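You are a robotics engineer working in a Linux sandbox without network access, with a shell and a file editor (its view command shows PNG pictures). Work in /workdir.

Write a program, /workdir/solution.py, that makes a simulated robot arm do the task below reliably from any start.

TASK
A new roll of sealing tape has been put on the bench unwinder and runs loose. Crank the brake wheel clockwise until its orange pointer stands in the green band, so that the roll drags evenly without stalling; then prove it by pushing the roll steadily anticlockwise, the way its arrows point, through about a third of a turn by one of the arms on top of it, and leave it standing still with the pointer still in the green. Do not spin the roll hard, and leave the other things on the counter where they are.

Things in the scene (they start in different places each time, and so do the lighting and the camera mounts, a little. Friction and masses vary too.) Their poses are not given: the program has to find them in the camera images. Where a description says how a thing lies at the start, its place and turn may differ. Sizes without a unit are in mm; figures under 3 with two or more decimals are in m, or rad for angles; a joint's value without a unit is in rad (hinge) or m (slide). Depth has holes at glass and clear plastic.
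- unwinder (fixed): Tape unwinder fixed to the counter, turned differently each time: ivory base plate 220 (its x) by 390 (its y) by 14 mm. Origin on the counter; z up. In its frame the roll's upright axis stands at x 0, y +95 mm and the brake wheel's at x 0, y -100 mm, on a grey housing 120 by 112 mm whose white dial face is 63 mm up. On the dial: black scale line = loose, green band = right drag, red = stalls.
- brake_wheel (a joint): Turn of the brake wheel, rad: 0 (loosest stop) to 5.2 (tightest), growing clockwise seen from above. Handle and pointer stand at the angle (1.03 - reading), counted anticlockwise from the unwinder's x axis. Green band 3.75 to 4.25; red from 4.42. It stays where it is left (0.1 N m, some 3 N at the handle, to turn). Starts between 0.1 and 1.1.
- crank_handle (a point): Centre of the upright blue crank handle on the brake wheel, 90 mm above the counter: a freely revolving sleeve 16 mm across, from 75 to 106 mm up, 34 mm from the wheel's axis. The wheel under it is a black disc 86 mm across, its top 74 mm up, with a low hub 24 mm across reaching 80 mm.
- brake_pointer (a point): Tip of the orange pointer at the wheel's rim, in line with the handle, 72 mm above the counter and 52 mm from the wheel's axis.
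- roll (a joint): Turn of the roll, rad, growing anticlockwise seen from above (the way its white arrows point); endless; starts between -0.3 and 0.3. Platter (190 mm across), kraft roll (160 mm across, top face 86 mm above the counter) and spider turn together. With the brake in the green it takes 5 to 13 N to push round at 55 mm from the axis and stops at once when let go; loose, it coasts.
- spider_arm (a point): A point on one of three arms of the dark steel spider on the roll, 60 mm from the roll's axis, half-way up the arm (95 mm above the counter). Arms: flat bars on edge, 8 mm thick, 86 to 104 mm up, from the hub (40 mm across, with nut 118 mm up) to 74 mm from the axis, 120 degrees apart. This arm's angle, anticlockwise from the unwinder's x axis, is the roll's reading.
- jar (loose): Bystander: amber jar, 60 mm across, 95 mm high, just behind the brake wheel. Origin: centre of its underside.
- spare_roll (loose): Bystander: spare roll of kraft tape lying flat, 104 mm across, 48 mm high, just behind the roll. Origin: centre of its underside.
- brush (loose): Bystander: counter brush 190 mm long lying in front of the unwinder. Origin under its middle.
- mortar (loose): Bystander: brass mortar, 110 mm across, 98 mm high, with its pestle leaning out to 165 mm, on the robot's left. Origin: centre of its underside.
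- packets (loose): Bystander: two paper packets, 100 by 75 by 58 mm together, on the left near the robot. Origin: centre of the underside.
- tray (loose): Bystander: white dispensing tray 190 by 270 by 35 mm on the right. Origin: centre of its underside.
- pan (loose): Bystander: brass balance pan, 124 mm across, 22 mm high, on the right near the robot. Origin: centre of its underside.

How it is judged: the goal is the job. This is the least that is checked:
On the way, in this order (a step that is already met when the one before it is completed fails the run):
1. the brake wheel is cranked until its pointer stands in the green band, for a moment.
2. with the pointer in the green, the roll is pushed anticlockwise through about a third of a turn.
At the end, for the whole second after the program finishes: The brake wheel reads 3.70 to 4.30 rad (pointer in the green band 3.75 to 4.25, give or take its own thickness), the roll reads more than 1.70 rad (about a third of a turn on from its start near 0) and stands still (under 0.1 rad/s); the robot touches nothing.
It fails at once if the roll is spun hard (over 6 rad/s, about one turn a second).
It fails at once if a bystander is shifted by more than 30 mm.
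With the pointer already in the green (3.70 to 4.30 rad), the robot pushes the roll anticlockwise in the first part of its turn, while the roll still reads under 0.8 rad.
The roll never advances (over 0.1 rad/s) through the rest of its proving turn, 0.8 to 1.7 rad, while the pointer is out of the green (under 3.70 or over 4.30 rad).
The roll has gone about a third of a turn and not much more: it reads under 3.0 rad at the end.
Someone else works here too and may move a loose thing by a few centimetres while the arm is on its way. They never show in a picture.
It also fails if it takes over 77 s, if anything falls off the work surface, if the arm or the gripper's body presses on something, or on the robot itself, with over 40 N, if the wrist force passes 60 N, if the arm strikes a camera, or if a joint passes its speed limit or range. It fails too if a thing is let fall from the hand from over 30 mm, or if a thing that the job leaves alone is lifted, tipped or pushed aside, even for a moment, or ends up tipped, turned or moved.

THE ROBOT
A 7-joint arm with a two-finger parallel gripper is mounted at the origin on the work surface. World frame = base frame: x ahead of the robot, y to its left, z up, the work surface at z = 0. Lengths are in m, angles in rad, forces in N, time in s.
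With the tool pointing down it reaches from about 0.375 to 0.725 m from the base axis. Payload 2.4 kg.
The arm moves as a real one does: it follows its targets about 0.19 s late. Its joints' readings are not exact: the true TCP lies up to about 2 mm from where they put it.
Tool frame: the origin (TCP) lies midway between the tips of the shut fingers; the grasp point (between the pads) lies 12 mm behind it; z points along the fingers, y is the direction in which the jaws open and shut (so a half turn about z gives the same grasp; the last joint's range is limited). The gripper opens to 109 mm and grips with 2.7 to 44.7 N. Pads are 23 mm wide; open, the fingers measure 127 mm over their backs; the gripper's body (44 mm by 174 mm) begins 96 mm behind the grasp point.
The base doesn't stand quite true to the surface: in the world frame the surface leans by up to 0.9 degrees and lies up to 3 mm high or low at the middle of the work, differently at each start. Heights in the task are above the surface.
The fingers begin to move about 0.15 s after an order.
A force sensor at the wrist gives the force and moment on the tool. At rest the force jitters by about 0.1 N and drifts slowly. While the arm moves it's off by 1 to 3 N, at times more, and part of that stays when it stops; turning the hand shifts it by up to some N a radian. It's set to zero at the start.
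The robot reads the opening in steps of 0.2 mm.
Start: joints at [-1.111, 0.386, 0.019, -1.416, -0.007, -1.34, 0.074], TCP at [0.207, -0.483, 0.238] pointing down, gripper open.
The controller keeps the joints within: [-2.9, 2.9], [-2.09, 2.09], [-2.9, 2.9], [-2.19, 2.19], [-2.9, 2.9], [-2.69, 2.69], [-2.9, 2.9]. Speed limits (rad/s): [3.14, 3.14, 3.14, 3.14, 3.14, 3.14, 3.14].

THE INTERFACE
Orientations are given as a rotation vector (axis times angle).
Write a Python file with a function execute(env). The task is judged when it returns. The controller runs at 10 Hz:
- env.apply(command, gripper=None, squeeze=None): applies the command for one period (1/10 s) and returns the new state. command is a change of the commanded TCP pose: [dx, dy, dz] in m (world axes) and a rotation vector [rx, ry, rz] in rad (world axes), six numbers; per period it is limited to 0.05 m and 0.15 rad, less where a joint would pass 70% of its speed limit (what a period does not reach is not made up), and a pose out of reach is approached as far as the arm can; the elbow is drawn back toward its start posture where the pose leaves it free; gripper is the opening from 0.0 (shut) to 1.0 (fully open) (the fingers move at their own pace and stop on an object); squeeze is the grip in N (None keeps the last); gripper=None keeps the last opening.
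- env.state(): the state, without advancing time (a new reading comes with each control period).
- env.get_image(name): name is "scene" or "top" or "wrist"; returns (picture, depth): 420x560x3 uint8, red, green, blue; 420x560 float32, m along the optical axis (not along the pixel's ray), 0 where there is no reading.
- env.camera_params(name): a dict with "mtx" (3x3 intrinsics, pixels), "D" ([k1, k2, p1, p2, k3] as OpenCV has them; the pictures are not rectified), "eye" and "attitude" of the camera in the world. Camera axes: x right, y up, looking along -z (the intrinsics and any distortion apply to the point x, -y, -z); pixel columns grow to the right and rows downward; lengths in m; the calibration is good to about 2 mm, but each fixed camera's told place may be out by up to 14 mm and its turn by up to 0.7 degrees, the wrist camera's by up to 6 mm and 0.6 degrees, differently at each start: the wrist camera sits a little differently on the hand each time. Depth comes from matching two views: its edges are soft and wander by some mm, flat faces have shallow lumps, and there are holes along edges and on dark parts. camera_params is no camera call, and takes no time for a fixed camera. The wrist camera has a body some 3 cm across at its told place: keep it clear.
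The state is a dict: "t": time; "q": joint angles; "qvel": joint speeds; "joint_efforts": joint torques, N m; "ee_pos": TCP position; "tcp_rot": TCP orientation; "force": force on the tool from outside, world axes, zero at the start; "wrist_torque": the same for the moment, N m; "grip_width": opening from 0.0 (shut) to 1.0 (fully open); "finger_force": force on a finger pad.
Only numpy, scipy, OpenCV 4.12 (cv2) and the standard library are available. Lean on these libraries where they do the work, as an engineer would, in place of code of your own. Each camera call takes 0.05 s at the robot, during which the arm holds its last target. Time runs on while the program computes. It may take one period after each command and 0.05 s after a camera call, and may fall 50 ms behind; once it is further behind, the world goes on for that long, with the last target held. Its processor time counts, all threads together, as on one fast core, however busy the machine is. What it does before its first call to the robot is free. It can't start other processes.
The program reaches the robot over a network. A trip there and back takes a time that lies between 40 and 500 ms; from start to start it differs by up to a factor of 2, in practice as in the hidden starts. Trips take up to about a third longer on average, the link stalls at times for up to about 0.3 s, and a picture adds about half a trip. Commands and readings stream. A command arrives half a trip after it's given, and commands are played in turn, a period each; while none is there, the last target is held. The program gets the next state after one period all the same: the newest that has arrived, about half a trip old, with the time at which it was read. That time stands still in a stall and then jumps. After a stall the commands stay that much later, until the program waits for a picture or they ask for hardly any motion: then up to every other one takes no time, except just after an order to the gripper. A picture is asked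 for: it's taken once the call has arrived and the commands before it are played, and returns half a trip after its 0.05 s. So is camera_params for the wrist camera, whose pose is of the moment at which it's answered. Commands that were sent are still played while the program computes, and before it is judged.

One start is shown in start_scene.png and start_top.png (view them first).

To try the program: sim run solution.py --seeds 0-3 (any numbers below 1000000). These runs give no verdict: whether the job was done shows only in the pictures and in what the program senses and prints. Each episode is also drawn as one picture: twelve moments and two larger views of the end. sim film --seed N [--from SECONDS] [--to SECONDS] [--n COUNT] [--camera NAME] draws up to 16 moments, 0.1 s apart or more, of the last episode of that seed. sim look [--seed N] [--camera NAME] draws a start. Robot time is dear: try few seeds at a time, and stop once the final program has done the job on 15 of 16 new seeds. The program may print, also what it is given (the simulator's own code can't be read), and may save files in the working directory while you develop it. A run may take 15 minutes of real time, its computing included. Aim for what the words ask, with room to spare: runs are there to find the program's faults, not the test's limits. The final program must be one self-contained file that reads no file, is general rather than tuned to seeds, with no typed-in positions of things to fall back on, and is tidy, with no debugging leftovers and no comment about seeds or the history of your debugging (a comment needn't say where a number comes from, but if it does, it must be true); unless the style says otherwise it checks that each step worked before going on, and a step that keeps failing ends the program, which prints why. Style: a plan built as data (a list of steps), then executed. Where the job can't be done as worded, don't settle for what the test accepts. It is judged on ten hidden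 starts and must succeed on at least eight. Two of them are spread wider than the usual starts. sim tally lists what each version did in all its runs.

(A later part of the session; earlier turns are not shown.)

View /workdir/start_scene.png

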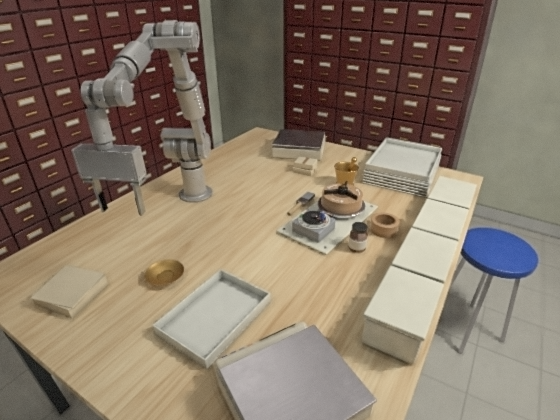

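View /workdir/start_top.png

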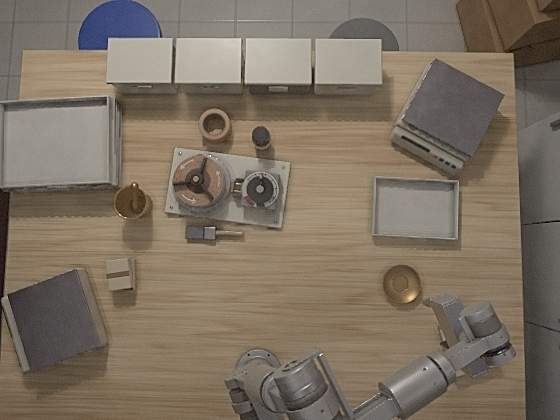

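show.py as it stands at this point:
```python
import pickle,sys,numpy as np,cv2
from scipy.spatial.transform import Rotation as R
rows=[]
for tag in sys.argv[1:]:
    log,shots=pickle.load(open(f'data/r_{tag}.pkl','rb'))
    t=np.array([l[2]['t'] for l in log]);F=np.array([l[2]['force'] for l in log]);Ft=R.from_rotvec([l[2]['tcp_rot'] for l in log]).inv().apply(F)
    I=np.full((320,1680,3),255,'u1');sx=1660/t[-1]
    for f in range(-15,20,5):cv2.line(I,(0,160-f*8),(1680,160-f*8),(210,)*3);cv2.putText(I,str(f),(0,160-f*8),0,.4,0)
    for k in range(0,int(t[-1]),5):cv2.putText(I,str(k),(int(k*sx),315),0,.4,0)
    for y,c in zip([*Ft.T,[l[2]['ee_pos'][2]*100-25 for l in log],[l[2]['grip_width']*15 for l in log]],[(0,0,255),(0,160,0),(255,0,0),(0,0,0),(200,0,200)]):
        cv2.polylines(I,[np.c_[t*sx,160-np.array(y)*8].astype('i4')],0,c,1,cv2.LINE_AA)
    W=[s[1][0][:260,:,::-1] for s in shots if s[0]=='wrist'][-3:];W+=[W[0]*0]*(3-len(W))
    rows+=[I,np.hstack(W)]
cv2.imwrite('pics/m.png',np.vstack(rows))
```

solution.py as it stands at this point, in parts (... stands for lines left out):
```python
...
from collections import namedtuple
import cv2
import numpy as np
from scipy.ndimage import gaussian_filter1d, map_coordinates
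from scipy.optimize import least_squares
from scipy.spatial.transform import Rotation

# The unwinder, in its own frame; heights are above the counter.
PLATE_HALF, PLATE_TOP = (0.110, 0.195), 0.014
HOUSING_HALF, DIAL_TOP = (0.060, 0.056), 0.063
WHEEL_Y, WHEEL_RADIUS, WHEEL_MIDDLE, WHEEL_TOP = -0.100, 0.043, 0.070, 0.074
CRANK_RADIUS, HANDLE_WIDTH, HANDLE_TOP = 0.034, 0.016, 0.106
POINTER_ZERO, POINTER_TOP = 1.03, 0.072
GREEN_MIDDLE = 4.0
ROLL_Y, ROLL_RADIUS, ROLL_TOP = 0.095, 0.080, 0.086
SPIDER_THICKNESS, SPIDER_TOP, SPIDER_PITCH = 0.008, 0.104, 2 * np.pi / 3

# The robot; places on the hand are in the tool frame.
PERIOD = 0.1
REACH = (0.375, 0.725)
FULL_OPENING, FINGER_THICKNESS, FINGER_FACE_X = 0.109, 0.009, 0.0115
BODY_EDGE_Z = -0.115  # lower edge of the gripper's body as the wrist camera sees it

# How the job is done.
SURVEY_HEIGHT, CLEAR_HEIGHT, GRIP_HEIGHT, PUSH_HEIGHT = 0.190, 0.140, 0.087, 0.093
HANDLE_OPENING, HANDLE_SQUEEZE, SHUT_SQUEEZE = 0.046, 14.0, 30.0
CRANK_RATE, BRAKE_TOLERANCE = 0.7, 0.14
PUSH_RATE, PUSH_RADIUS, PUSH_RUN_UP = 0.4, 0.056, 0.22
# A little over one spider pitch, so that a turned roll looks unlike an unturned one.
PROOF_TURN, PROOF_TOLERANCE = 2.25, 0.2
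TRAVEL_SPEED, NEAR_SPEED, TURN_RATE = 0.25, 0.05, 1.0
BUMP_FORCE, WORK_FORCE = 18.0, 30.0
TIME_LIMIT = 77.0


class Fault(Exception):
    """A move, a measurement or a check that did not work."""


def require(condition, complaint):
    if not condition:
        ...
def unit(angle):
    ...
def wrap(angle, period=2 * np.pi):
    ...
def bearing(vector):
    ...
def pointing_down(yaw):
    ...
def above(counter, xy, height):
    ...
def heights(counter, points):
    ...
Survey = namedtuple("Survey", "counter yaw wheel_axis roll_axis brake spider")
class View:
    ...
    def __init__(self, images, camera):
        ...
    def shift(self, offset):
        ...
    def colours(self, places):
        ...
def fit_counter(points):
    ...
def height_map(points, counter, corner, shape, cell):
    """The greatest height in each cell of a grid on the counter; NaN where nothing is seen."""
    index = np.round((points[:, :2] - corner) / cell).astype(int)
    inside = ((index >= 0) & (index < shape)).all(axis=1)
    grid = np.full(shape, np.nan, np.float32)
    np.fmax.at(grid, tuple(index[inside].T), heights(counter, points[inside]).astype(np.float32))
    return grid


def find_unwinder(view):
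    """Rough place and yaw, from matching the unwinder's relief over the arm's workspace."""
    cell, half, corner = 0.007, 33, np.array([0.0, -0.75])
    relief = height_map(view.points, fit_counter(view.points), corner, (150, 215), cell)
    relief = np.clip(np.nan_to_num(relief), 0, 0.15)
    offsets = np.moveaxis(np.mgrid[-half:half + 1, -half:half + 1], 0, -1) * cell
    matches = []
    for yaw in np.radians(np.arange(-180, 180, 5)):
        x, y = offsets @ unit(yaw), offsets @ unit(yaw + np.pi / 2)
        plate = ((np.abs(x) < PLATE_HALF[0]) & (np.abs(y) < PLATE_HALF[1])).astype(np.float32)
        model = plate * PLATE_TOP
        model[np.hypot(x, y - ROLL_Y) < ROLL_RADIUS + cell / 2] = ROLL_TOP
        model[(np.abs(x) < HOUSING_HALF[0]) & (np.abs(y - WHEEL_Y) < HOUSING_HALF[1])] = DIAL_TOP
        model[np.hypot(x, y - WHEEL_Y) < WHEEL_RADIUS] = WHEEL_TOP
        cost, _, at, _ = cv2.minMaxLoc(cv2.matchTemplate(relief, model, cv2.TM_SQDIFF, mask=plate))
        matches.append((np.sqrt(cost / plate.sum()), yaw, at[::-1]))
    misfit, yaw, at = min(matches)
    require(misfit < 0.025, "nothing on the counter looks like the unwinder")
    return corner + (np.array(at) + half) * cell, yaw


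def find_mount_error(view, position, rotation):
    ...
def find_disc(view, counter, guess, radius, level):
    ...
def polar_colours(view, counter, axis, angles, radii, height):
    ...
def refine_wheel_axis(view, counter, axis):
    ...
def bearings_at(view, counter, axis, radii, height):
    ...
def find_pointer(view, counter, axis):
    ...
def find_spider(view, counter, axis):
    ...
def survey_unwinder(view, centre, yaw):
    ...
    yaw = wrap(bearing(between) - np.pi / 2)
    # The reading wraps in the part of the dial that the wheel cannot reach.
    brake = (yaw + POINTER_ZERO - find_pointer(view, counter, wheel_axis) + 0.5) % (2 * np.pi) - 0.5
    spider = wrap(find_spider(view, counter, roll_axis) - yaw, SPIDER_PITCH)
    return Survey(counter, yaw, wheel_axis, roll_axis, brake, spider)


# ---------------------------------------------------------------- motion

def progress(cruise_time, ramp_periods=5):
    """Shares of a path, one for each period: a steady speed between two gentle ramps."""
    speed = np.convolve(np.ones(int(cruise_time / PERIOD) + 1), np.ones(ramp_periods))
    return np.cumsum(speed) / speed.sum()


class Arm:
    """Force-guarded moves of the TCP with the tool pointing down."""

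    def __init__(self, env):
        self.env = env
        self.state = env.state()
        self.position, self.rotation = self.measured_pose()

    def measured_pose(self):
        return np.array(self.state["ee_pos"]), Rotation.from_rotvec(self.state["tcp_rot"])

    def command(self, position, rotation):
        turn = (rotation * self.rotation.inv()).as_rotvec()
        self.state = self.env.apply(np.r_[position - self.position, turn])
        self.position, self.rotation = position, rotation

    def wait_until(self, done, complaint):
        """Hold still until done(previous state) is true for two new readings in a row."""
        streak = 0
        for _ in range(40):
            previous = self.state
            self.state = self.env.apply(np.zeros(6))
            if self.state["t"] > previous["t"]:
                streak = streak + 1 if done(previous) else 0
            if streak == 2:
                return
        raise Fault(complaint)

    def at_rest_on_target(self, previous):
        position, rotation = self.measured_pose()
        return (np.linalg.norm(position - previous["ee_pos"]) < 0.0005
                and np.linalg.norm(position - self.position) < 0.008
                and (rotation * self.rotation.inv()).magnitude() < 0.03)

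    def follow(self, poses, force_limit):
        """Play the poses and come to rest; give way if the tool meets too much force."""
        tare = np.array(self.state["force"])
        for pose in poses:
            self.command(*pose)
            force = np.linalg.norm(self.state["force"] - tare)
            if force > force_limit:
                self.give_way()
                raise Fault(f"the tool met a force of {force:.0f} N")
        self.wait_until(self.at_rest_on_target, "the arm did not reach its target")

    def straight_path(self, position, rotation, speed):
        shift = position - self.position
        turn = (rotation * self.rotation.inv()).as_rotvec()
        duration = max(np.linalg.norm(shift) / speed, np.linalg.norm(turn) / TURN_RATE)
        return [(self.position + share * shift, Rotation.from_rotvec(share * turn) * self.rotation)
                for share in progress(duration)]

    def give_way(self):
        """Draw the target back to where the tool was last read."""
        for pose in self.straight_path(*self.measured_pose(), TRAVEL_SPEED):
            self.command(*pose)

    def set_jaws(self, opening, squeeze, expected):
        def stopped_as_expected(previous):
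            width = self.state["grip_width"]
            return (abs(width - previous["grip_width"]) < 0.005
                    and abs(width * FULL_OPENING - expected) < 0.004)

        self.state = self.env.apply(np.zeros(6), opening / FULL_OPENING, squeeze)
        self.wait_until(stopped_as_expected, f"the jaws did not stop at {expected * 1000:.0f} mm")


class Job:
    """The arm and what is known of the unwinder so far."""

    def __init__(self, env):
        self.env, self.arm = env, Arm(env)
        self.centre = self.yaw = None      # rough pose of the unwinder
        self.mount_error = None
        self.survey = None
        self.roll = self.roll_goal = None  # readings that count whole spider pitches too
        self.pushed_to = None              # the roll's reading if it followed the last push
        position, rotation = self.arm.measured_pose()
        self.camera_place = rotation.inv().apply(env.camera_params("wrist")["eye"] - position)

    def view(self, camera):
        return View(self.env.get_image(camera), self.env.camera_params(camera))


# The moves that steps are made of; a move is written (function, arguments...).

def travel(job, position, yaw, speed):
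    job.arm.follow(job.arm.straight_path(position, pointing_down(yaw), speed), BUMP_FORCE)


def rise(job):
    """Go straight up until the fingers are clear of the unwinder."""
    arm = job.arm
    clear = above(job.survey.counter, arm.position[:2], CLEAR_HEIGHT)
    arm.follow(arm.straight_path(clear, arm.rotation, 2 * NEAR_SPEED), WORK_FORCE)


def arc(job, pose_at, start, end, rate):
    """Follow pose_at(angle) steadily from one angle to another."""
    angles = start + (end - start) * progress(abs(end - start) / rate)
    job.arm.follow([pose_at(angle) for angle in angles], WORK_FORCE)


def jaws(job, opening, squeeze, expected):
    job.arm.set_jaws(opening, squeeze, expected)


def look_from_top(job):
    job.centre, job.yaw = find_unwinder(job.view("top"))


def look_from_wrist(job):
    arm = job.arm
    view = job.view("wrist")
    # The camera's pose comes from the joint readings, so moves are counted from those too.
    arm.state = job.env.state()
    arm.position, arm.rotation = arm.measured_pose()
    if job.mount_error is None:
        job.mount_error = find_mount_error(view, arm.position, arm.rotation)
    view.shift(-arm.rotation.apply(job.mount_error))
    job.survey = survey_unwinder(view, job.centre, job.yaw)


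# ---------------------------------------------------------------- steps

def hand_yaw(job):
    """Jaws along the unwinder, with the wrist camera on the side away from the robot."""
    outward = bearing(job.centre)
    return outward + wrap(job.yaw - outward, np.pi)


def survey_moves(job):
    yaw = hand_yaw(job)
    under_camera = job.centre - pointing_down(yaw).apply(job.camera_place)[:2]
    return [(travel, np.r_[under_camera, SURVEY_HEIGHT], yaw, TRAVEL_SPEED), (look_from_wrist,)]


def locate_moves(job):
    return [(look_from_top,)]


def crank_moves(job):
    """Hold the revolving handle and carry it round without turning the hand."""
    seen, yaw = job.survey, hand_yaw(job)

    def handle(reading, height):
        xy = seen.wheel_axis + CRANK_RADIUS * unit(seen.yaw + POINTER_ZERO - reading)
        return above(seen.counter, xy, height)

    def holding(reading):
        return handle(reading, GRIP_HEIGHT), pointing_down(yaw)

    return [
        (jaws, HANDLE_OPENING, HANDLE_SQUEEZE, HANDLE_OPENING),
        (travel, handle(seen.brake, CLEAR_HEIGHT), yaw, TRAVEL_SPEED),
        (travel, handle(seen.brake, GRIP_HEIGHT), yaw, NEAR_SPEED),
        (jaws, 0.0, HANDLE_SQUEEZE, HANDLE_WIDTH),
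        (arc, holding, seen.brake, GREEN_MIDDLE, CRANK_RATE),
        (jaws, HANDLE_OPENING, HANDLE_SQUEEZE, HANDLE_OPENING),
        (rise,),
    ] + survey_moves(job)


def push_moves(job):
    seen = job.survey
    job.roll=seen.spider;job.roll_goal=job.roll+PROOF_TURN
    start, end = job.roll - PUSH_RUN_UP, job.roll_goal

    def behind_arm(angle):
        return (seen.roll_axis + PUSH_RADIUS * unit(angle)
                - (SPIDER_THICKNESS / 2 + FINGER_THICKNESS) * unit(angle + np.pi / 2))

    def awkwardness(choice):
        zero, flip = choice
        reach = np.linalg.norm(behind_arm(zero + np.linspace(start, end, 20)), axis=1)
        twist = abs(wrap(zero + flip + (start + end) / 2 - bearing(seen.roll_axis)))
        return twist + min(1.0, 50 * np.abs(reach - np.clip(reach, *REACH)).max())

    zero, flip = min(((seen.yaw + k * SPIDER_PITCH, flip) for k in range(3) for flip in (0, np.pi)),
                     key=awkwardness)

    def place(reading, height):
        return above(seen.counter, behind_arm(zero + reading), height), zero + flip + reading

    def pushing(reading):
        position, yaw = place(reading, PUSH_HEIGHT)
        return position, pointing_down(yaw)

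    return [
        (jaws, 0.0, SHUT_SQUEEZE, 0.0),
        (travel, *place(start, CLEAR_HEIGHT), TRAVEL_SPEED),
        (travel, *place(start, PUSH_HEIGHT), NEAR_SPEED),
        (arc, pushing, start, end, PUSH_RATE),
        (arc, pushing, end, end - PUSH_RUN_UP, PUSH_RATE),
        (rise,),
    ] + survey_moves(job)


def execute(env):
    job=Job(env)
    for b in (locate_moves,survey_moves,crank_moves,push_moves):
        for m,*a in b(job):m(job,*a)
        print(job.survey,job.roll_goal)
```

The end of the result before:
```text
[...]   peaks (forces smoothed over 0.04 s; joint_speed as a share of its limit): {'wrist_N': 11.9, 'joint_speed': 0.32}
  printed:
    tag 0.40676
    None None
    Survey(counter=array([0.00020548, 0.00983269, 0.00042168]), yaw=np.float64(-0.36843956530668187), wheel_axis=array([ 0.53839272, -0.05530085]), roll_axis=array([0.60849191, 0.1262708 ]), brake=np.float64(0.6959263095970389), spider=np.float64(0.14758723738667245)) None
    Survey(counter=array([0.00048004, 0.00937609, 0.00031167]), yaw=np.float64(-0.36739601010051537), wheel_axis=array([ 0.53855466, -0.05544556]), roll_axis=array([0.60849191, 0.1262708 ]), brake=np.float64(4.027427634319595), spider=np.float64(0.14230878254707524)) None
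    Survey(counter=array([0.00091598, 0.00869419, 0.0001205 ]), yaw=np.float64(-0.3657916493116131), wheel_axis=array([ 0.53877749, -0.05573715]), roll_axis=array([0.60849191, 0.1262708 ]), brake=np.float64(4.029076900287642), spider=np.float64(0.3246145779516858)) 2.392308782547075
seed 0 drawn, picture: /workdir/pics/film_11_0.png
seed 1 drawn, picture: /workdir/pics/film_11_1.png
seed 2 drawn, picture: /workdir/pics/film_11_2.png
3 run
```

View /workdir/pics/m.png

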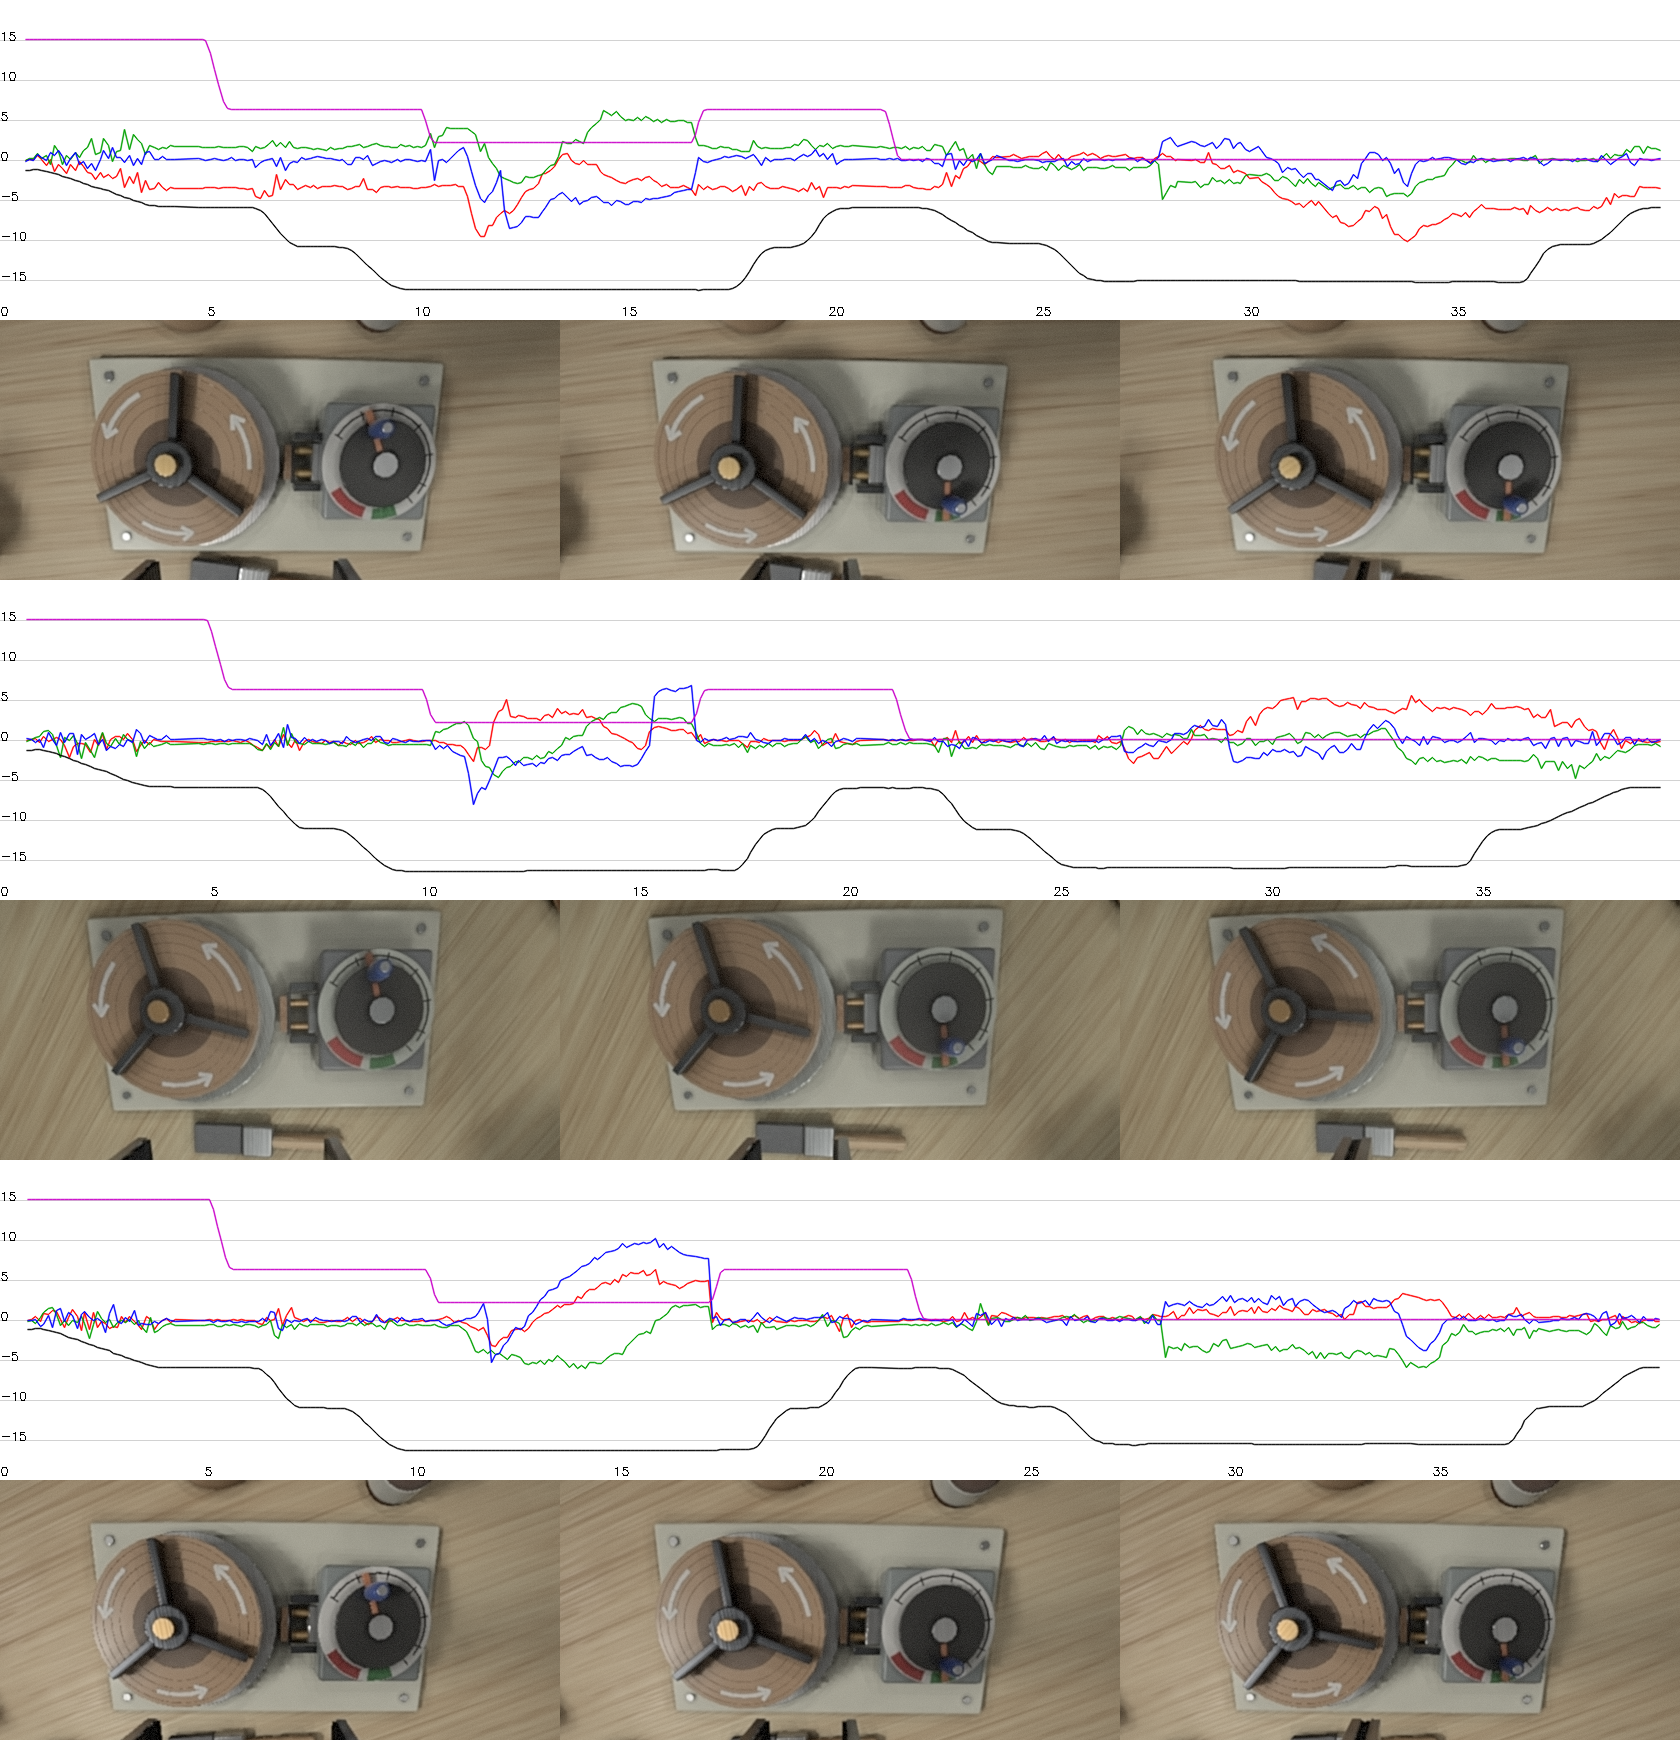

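```bash
cd /workdir; cat > zoom.py <<'E'
from solution import *
import pickle,sys
out=[]
for tag in sys.argv[1:]:
    log,shots=pickle.load(open(f'data/r_{tag}.pkl','rb'));c,y=find_unwinder(View(*shots[0][1:3]));col=[]
    for i in (1,-1):
        _,im,cp,s=shots[i];v=View(im,cp);T=Rotation.from_rotvec(s['tcp_rot'])
        if i==1:e=find_mount_error(v,s['ee_pos'],T)
        v.shift(-T.apply(e));S=survey_unwinder(v,c,y)
        g=np.linspace(.065,-.065,520);xy=S.wheel_axis+g[:,None,None]*unit(S.yaw)+g[None,:,None]*unit(S.yaw+np.pi/2)
        I=np.clip(np.dstack(v.colours(above(S.counter,xy,.072))[::-1])*1.4,0,255).astype('u1');a=1.03-S.brake
        cv2.line(I,(260,260),(int(260-250*np.sin(a)),int(260-250*np.cos(a))),(0,255,255));col.append(I)
    out.append(np.vstack(col))
cv2.imwrite('pics/m.png',np.hstack(out))
E
python3 zoom.py $(awk '/tag/{print $2}' out.txt); python3 -c "
import pickle,numpy as np
from scipy.spatial.transform import Rotation as R
np.set_printoptions(precision=2,suppress=True)
log,_=pickle.load(open('data/r_0.40939.pkl','rb'))
for c,g,s in log[::3]:
    if 25.5<s['t']<35:T=R.from_rotvec(s['tcp_rot']).inv();print(round(s['t'],1),s['force'],T.apply(s['force']),T.apply(s['wrist_torque']),s['q'][6].round(2))
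"; sim film --seed 1 --from 24 --to 36 --n 12 --camera wrist
```

View /workdir/pics/m.png

```text
25.6 [0.42 0.5  0.13] [-0.13 -0.64 -0.13] [ 0.    0.   -0.01] 0.84
25.9 [0.78 0.76 0.21] [-0.12 -1.08 -0.21] [ 0.01 -0.01 -0.01] 0.84
26.2 [ 0.62  0.47 -0.02] [ 0.04 -0.78  0.02] [ 0.01 -0.   -0.01] 0.81
26.5 [ 0.5   1.11 -0.45] [-0.41 -1.15  0.45] [-0.   -0.   -0.01] 0.72
26.8 [-2.8   0.07  1.6 ] [-2.27  1.66 -1.58] [-0.54 -0.46 -0.01] 0.63
27.1 [-2.39 -0.11  0.79] [-2.01  1.31 -0.77] [-0.53 -0.41 -0.01] 0.53
27.4 [-2.4   0.16  0.83] [-2.26  0.83 -0.82] [-0.51 -0.44 -0.02] 0.43
27.7 [-1.04 -0.55  0.37] [-0.84  0.84 -0.35] [-0.52 -0.38 -0.02] 0.33
28.0 [-0.72 -0.47 -0.76] [-0.63  0.58  0.77] [-0.53 -0.3  -0.02] 0.22
28.3 [ 0.08 -1.3  -1.51] [0.16 1.28 1.53] [-0.57 -0.12 -0.01] 0.12
28.6 [ 1.31 -0.67 -1.64] [1.28 0.72 1.65] [-0.61  0.03 -0.01] 0.02
28.9 [ 1.32  0.13 -1.68] [1.32 0.09 1.68] [-0.59 -0.05 -0.01] -0.09
29.2 [0.42 0.49 0.94] [ 0.54 -0.33 -0.94] [-0.55 -0.07 -0.03] -0.19
29.5 [0.63 0.77 2.62] [ 0.89 -0.41 -2.62] [-0.53 -0.09 -0.03] -0.3
29.8 [1.24 1.51 2.31] [ 1.84 -0.64 -2.31] [-0.58  0.14 -0.03] -0.4
30.1 [3.26 2.42 1.93] [ 4.06  0.08 -1.93] [-0.62  0.28 -0.01] -0.51
30.4 [3.85 3.15 1.44] [ 4.96  0.47 -1.43] [-0.63  0.4  -0.02] -0.62
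30.7 [3.56 4.03 1.45] [ 5.37  0.31 -1.44] [-0.64  0.45 -0.02] -0.73
31.0 [3.29 3.59 0.88] [ 4.79  0.91 -0.86] [-0.63  0.38 -0.03] -0.84
31.3 [2.68 4.36 1.74] [ 5.08  0.63 -1.73] [-0.61  0.29 -0.02] -0.95
31.6 [2.25 4.28 1.01] [ 4.77  0.83 -1.  ] [-0.6   0.21 -0.03] -1.06
31.9 [1.51 4.07 1.52] [ 4.28  0.73 -1.51] [-0.6   0.14 -0.02] -1.17
32.2 [0.97 4.31 1.24] [ 4.37  0.64 -1.23] [-0.6   0.06 -0.02] -1.28
32.5 [ 0.72  4.23 -1.19] [4.25 0.63 1.19] [-0.6  -0.02 -0.03] -1.34
32.8 [ 1.5   3.84 -1.97] [3.85 1.46 1.96] [-0.77 -0.1  -0.09] -1.36
33.1 [-0.19  3.34 -1.43] [ 3.34 -0.23  1.43] [-0.43 -0.16 -0.08] -1.37
33.4 [-2.26  3.9  -0.43] [ 3.83 -2.37  0.45] [-0.    0.   -0.05] -1.36
33.7 [-1.69  5.32  0.66] [ 5.1  -2.28 -0.65] [ 0.01  0.01 -0.06] -1.3
34.0 [-1.47  3.97 -0.38] [ 3.59 -2.24  0.38] [ 0.02  0.03 -0.06] -1.23
34.3 [-1.78  4.54  0.29] [ 4.01 -2.77 -0.29] [ 0.02  0.02 -0.07] -1.21
34.6 [-1.68  4.41  0.34] [ 3.9  -2.65 -0.34] [ 0.02  0.02 -0.06] -1.21
34.9 [-1.26  3.48 -0.95] [ 3.1  -2.02  0.96] [ 0.01  0.02 -0.06] -1.22
picture: /workdir/pics/part_0_1.png
```

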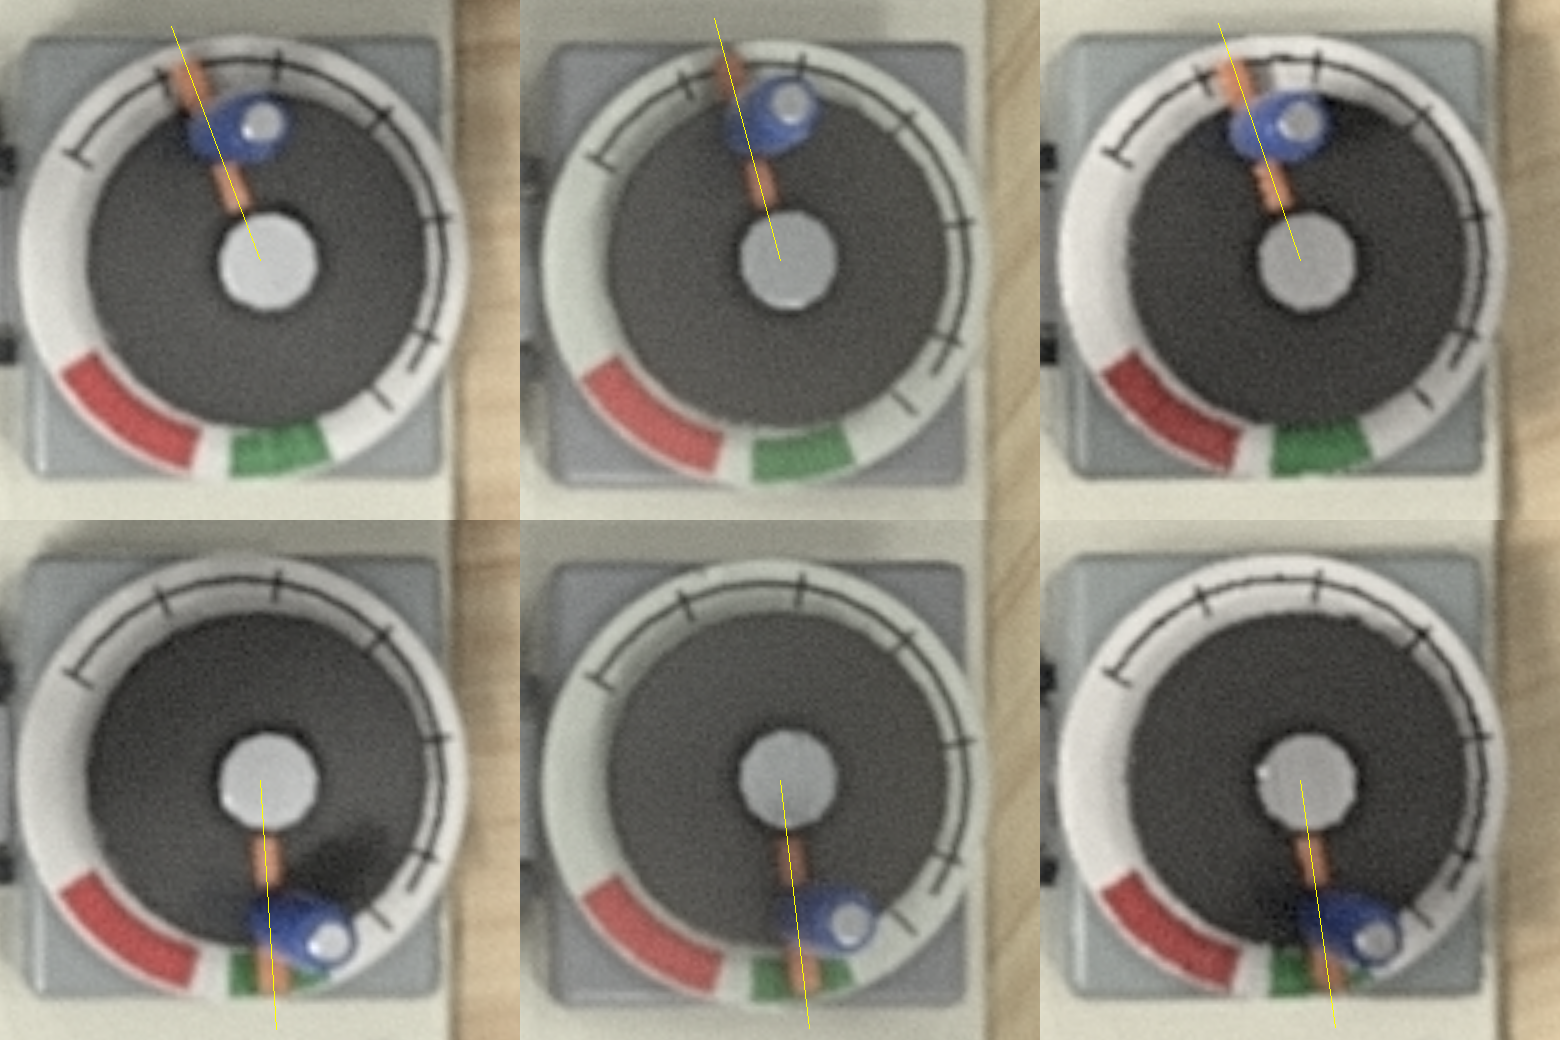

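```bash
cd /workdir; python3 - <<'E'
s=open('solution.py').read()
s=s[:s.index("# ---------------------------------------------------------------- motion")]
s=s.replace('''# A little over one spider pitch, so that a turned roll looks unlike an unturned one.
PROOF_TURN, PROOF_TOLERANCE = 2.25, 0.2
''','''PROOF_TURN, PROOF_LEAST_READING, PROOF_TOLERANCE = 2 * np.pi / 3, 2.0, 0.18
''').replace('''BUMP_FORCE, WORK_FORCE = 18.0, 30.0
TIME_LIMIT = 77.0
''','''BUMP_FORCE, WORK_FORCE = 18.0, 30.0
DRAG_MOMENT = 0.15  # N m at the wrist that shows the fingers are driving the roll
TRIES, LATEST_RETRY = 3, 55.0
''')
s=s.replace('''    inside = ((index >= 0) & (index < shape)).all(axis=1)
''','''    inside = ((index >= 0) & (index < shape)).all(axis=1) & (heights(counter, points) < CLEAR_HEIGHT)
''').replace('''"""The greatest height in each cell of a grid on the counter; NaN where nothing is seen."""''','''"""The greatest height below the hand in each cell of a grid; NaN where nothing is seen."""''')
s=s.replace("relief = np.clip(np.nan_to_num(relief), 0, 0.15)","relief = np.nan_to_num(relief)")
s+='''# ---------------------------------------------------------------- motion

def progress(cruise_time, ramp_periods=5):
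    """Shares of a path, one for each period: a steady speed between two gentle ramps."""
    speed = np.convolve(np.ones(int(cruise_time / PERIOD) + 1), np.ones(ramp_periods))
    return np.cumsum(speed) / speed.sum()


def unwrapped_yaw(position, rotation):
    """The hand's yaw, counted so that it never passes through the last joint's stops."""
    outward = bearing(position)
    return outward + wrap(bearing(rotation.apply([1, 0, 0])) - outward)


class Arm:
    """Force-guarded moves of the TCP with the tool pointing down."""

    def __init__(self, env):
        self.env = env
        self.trace = []  # the states read during the latest path
        self.synchronise()

    def measured_pose(self):
        return np.array(self.state["ee_pos"]), Rotation.from_rotvec(self.state["tcp_rot"])

    def synchronise(self):
        """Take the pose that is read at rest to be the commanded one."""
        self.state = self.env.state()
        self.position, self.rotation = self.measured_pose()

    def command(self, position, rotation):
        turn = (rotation * self.rotation.inv()).as_rotvec()
        self.state = self.env.apply(np.r_[position - self.position, turn])
        self.position, self.rotation = position, rotation
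        self.trace.append(self.state)

    def wait_until(self, done):
        """Hold still; True once done(previous state) holds for two new readings in a row."""
        streak = 0
        for _ in range(40):
            previous = self.state
            self.command(self.position, self.rotation)
            if self.state["t"] > previous["t"]:
                streak = streak + 1 if done(previous) else 0
            if streak == 2:
                return True
        return False

    def at_rest_on_target(self, previous):
        position, rotation = self.measured_pose()
        return (np.linalg.norm(position - previous["ee_pos"]) < 0.0005
                and np.linalg.norm(position - self.position) < 0.008
                and (rotation * self.rotation.inv()).magnitude() < 0.03)

    def straight_path(self, position, rotation, speed):
        shift = position - self.position
        spin = unwrapped_yaw(position, rotation) - unwrapped_yaw(self.position, self.rotation)
        tilt = (Rotation.from_euler("z", -spin) * rotation * self.rotation.inv()).as_rotvec()
        return [(self.position + share * shift,
                 Rotation.from_euler("z", share * spin) * Rotation.from_rotvec(share * tilt)
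                 * self.rotation)
                for share in progress(max(np.linalg.norm(shift) / speed, abs(spin) / TURN_RATE))]

    def follow(self, poses, force_limit):
        """Play the poses and come to rest; give way if the tool meets too much force."""
        self.trace = [self.state]
        tare = np.array(self.state["force"])
        for pose in poses:
            self.command(*pose)
            force = np.linalg.norm(self.state["force"] - tare)
            if force > force_limit:
                for relief in self.straight_path(*self.measured_pose(), TRAVEL_SPEED):
                    self.command(*relief)
                raise Fault(f"the tool met a force of {force:.0f} N")
        if not self.wait_until(self.at_rest_on_target):
            self.synchronise()
            raise Fault("the arm did not reach its target")

    def set_jaws(self, opening, squeeze, expected):
        def stopped_as_expected(previous):
            width = self.state["grip_width"]
            return (abs(width - previous["grip_width"]) < 0.005
                    and abs(width * FULL_OPENING - expected) < 0.004)

        self.state = self.env.apply(np.zeros(6), opening / FULL_OPENING, squeeze)
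        require(self.wait_until(stopped_as_expected),
                f"the jaws did not stop at {expected * 1000:.0f} mm")

    def turn_under_load(self):
        """How far the hand turned, on the latest path, with a load on the fingers' backs."""
        rotations = Rotation.from_rotvec([state["tcp_rot"] for state in self.trace])
        x_axes = rotations.apply([1, 0, 0])
        moments = np.sum(x_axes * [state["wrist_torque"] for state in self.trace], axis=1)
        loaded = np.abs(moments[1:] - moments[0]) > DRAG_MOMENT
        return wrap(np.diff(bearing(x_axes)))[loaded].sum()


class Job:
    """The arm and what is known of the unwinder so far."""

    def __init__(self, env):
        self.env, self.arm = env, Arm(env)
        eye = env.camera_params("wrist")["eye"]
        self.camera_place = self.arm.rotation.inv().apply(eye - self.arm.position)
        self.mount_error = None
        self.centre = self.yaw = None  # rough pose of the unwinder
        self.survey = None
        self.crank_aim = GREEN_MIDDLE
        self.roll = 0.0                # the roll's reading, whole spider pitches included
        self.roll_start = None

    def view(self, camera):
        return View(self.env.get_image(camera), self.env.camera_params(camera))

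    def hand_yaw(self):
        """Jaws along the unwinder, with the wrist camera on the side away from the robot."""
        outward = bearing(self.centre)
        return outward + wrap(self.yaw - outward, np.pi)

    def roll_goal(self):
        return max(self.roll_start + PROOF_TURN, PROOF_LEAST_READING)


# ---------------------------------------------------------------- moves
# In a list of moves, each is written (function, arguments...).

def travel(job, position, rotation, speed):
    job.arm.follow(job.arm.straight_path(position, rotation, speed), BUMP_FORCE)


def rise(job):
    """Go straight up until the fingers are clear of the unwinder."""
    arm = job.arm
    clear = np.maximum(arm.position, above(job.survey.counter, arm.position[:2], CLEAR_HEIGHT))
    arm.follow(arm.straight_path(clear, arm.rotation, 2 * NEAR_SPEED), WORK_FORCE)


def arc(job, pose_at, height, start, end, rate):
    """Follow pose_at(reading, height) steadily from one reading to another."""
    readings = start + (end - start) * progress(abs(end - start) / rate)
    job.arm.follow([pose_at(reading, height) for reading in readings], WORK_FORCE)


def push(job, *path):
    """An arc that drives the roll, which is counted on for as long as its drag is felt."""
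    try:
        arc(job, *path)
    finally:
        job.roll += job.arm.turn_under_load()


def jaws(job, opening, squeeze, expected):
    job.arm.set_jaws(opening, squeeze, expected)


def look_from_top(job):
    job.centre, job.yaw = find_unwinder(job.view("top"))


def look_from_wrist(job):
    arm, view = job.arm, job.view("wrist")
    arm.synchronise()
    if job.mount_error is None:
        job.mount_error = find_mount_error(view, arm.position, arm.rotation)
    view.shift(-arm.rotation.apply(job.mount_error))
    job.survey = survey_unwinder(view, job.centre, job.yaw)
    job.roll += wrap(job.survey.spider - job.roll, SPIDER_PITCH)
    if job.roll_start is None:
        job.roll_start = job.roll


# ---------------------------------------------------------------- steps

def no_moves(job):
    return []


def locate_moves(job):
    return [(look_from_top,)]


def survey_moves(job):
    """Look down on the unwinder from above its middle."""
    rotation = pointing_down(job.hand_yaw())
    place = job.centre - rotation.apply(job.camera_place)[:2]
    place = np.clip(np.linalg.norm(place), *REACH) * unit(bearing(place))
    return [(travel, np.r_[place, SURVEY_HEIGHT], rotation, TRAVEL_SPEED), (look_from_wrist,)]


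def withdraw_moves(job):
    return [(rise,)] + survey_moves(job)


def release_moves(job):
    return [(jaws, HANDLE_OPENING, HANDLE_SQUEEZE, HANDLE_OPENING)] + withdraw_moves(job)


def crank_moves(job):
    """Hold the revolving handle and carry it round without turning the hand."""
    seen = job.survey

    def at_handle(reading, height):
        xy = seen.wheel_axis + CRANK_RADIUS * unit(seen.yaw + POINTER_ZERO - reading)
        return above(seen.counter, xy, height), pointing_down(job.hand_yaw())

    return [
        (jaws, HANDLE_OPENING, HANDLE_SQUEEZE, HANDLE_OPENING),
        (travel, *at_handle(seen.brake, CLEAR_HEIGHT), TRAVEL_SPEED),
        (travel, *at_handle(seen.brake, GRIP_HEIGHT), NEAR_SPEED),
        (jaws, 0.0, HANDLE_SQUEEZE, HANDLE_WIDTH),
        (arc, at_handle, GRIP_HEIGHT, seen.brake, job.crank_aim, CRANK_RATE),
    ] + release_moves(job)


def push_moves(job):
    """Push a spider arm round with the back of the shut fingers, the hand turning with it."""
    seen = job.survey
    start, end = job.roll - PUSH_RUN_UP, job.roll_goal()

    def behind(angle):
        return (seen.roll_axis + PUSH_RADIUS * unit(angle)
                - (SPIDER_THICKNESS / 2 + FINGER_THICKNESS) * unit(angle + np.pi / 2))

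    def awkwardness(choice):
        zero, flip = choice
        reach = np.linalg.norm(behind(zero + np.linspace(start, end, 20)), axis=1)
        twist = abs(wrap(zero + flip + (start + end) / 2 - bearing(seen.roll_axis)))
        return twist + min(0.7, 50 * np.abs(reach - np.clip(reach, *REACH)).max())

    choices = [(seen.yaw + k * SPIDER_PITCH, flip) for k in range(3) for flip in (0, np.pi)]
    arm_zero, hand_flip = min(choices, key=awkwardness)

    def at_arm(reading, height):
        angle = arm_zero + reading
        return above(seen.counter, behind(angle), height), pointing_down(angle + hand_flip)

    return [
        (jaws, 0.0, SHUT_SQUEEZE, 0.0),
        (travel, *at_arm(start, CLEAR_HEIGHT), TRAVEL_SPEED),
        (travel, *at_arm(start, PUSH_HEIGHT), NEAR_SPEED),
        (push, at_arm, PUSH_HEIGHT, start, end, PUSH_RATE),
        (arc, at_arm, PUSH_HEIGHT, end, end - PUSH_RUN_UP, PUSH_RATE),
    ] + withdraw_moves(job)


# A check raises a Fault, or returns what it found.

def check_located(job):
    require(np.linalg.norm(job.centre) < REACH[1] + 0.05, "the unwinder is out of reach")
    return f"at x {job.centre[0]:.3f} m, y {job.centre[1]:.3f} m, turned {job.yaw:.2f} rad"


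def check_measured(job):
    require(abs(wrap(job.survey.yaw - job.yaw)) < 0.3, "the two cameras disagree")
    return f"brake at {job.survey.brake:.2f} rad, roll at {job.roll:.2f} rad"


def check_brake(job):
    miss = job.survey.brake - GREEN_MIDDLE
    if abs(miss) < 2 * GREEN_HALF:
        job.crank_aim -= miss  # a near miss would repeat itself, so a retry aims off for it
    require(abs(miss) < BRAKE_TOLERANCE, f"the pointer is {miss:+.2f} rad from mid-green")
    return f"brake at {job.survey.brake:.2f} rad"


def check_roll(job):
    require(abs(job.roll - job.roll_goal()) < PROOF_TOLERANCE,
            f"the roll is at {job.roll:.2f} rad instead of {job.roll_goal():.2f}")
    return f"turned {job.roll - job.roll_start:.2f} rad to {job.roll:.2f} rad"


def check_finished(job):
    check_roll(job)
    require(abs(job.survey.brake - GREEN_MIDDLE) < GREEN_HALF, "the pointer has left the green")
    return f"brake at {job.survey.brake:.2f} rad, roll at {job.roll:.2f} rad"


# ---------------------------------------------------------------- the plan

Step = namedtuple("Step", "name moves check recovery")

PLAN = [
    Step("find the unwinder", locate_moves, check_located, no_moves),
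    Step("measure it", survey_moves, check_measured, no_moves),
    Step("crank the brake into the green", crank_moves, check_brake, release_moves),
    Step("push the roll a third of a turn", push_moves, check_roll, withdraw_moves),
    Step("see that both have stayed put", survey_moves, check_finished, no_moves),
]


def run_moves(job, moves):
    for move, *arguments in moves:
        move(job, *arguments)


def run_step(job, step):
    """Try a step until its check passes, getting clear after any try that breaks off."""
    for _ in range(TRIES):
        broke_off = True
        try:
            run_moves(job, step.moves(job))
            broke_off = False
            return step.check(job)
        except Fault as fault:
            reason = str(fault)
        print(f"{step.name}: try failed, {reason}")
        if broke_off:
            run_moves(job, step.recovery(job))
        require(job.arm.state["t"] < LATEST_RETRY, f"{reason}, with no time left to try again")
    raise Fault(f"{reason}, after {TRIES} tries")


def execute(env):
    job = Job(env)
    for step in PLAN:
        try:
            print(f"{step.name}: {run_step(job, step)}")
        except Fault as fault:
            print(f"Stopped, could not {step.name}: {fault}")
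            return
    print("Done.")
'''
s=s.replace("GREEN_MIDDLE = 4.0","GREEN_MIDDLE, GREEN_HALF = 4.0, 0.25")
open('solution.py','w').write(s)
E
cat > inj.py <<'E'

_n={'c':0,'p':0}
def _c(job):
    _n['c']+=1
    if _n['c']==1:job.survey=job.survey._replace(brake=job.survey.brake+2.5)
    m=crank_moves(job)
    return [(x[0],*x[1:4],x[4]-.27,x[5]) if x[0] is arc else x for x in m]
def _p(job):
    global PUSH_HEIGHT
    _n['p']+=1;PUSH_HEIGHT=.112 if _n['p']==1 else .093
    return push_moves(job)
E
(cat solution.py inj.py; echo "PLAN[2]=PLAN[2]._replace(moves=_c)"; cat wrap.py) > inj1.py
(cat solution.py inj.py; echo "PLAN[3]=PLAN[3]._replace(moves=_p)"; cat wrap.py) > inj2.py
(sim run inj1.py --seeds 4; sim run inj2.py --seeds 5) | tee out.txt;  python3 show.py $(awk '/tag/{print $2}' out.txt)
```

View /workdir/pics/m.png

View /workdir/pics/part_0_1.png

```text
seed 4: ran (64.99 s, 0.72 s of it while the program computed)
  peaks (forces smoothed over 0.04 s; joint_speed as a share of its limit): {'wrist_N': 9.07, 'joint_speed': 0.27}
  printed:
    tag 0.40857
    find the unwinder: at x 0.518 m, y 0.041 m, turned -0.17 rad
    measure it: brake at 0.70 rad, roll at -0.08 rad
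    crank the brake into the green: try failed, the jaws did not stop at 16 mm
    crank the brake into the green: try failed, the pointer is -0.19 rad from mid-green
    crank the brake into the green: brake at 3.94 rad
    push the roll a third of a turn: turned 2.12 rad to 2.05 rad
    see that both have stayed put: brake at 3.94 rad, roll at 2.05 rad
    Done.
seed 4 drawn, picture: /workdir/pics/film_12_4.png
1 run
seed 5: ran (63.28 s, 0.57 s of it while the program computed)
  peaks (forces smoothed over 0.04 s; joint_speed as a share of its limit): {'wrist_N': 9.67, 'joint_speed': 0.28}
  printed:
    tag 0.40847
    find the unwinder: at x 0.497 m, y 0.097 m, turned -0.17 rad
    measure it: brake at 0.15 rad, roll at -0.07 rad
    crank the brake into the green: brake at 4.02 rad
    push the roll a third of a turn: try failed, the roll is at -0.07 rad instead of 2.03
    push the roll a third of a turn: turned 2.13 rad to 2.06 rad
    see that both have stayed put: brake at 4.02 rad, roll at 2.06 rad
    Done.
seed 5 drawn, picture: /workdir/pics/film_13_5.png
1 run
```

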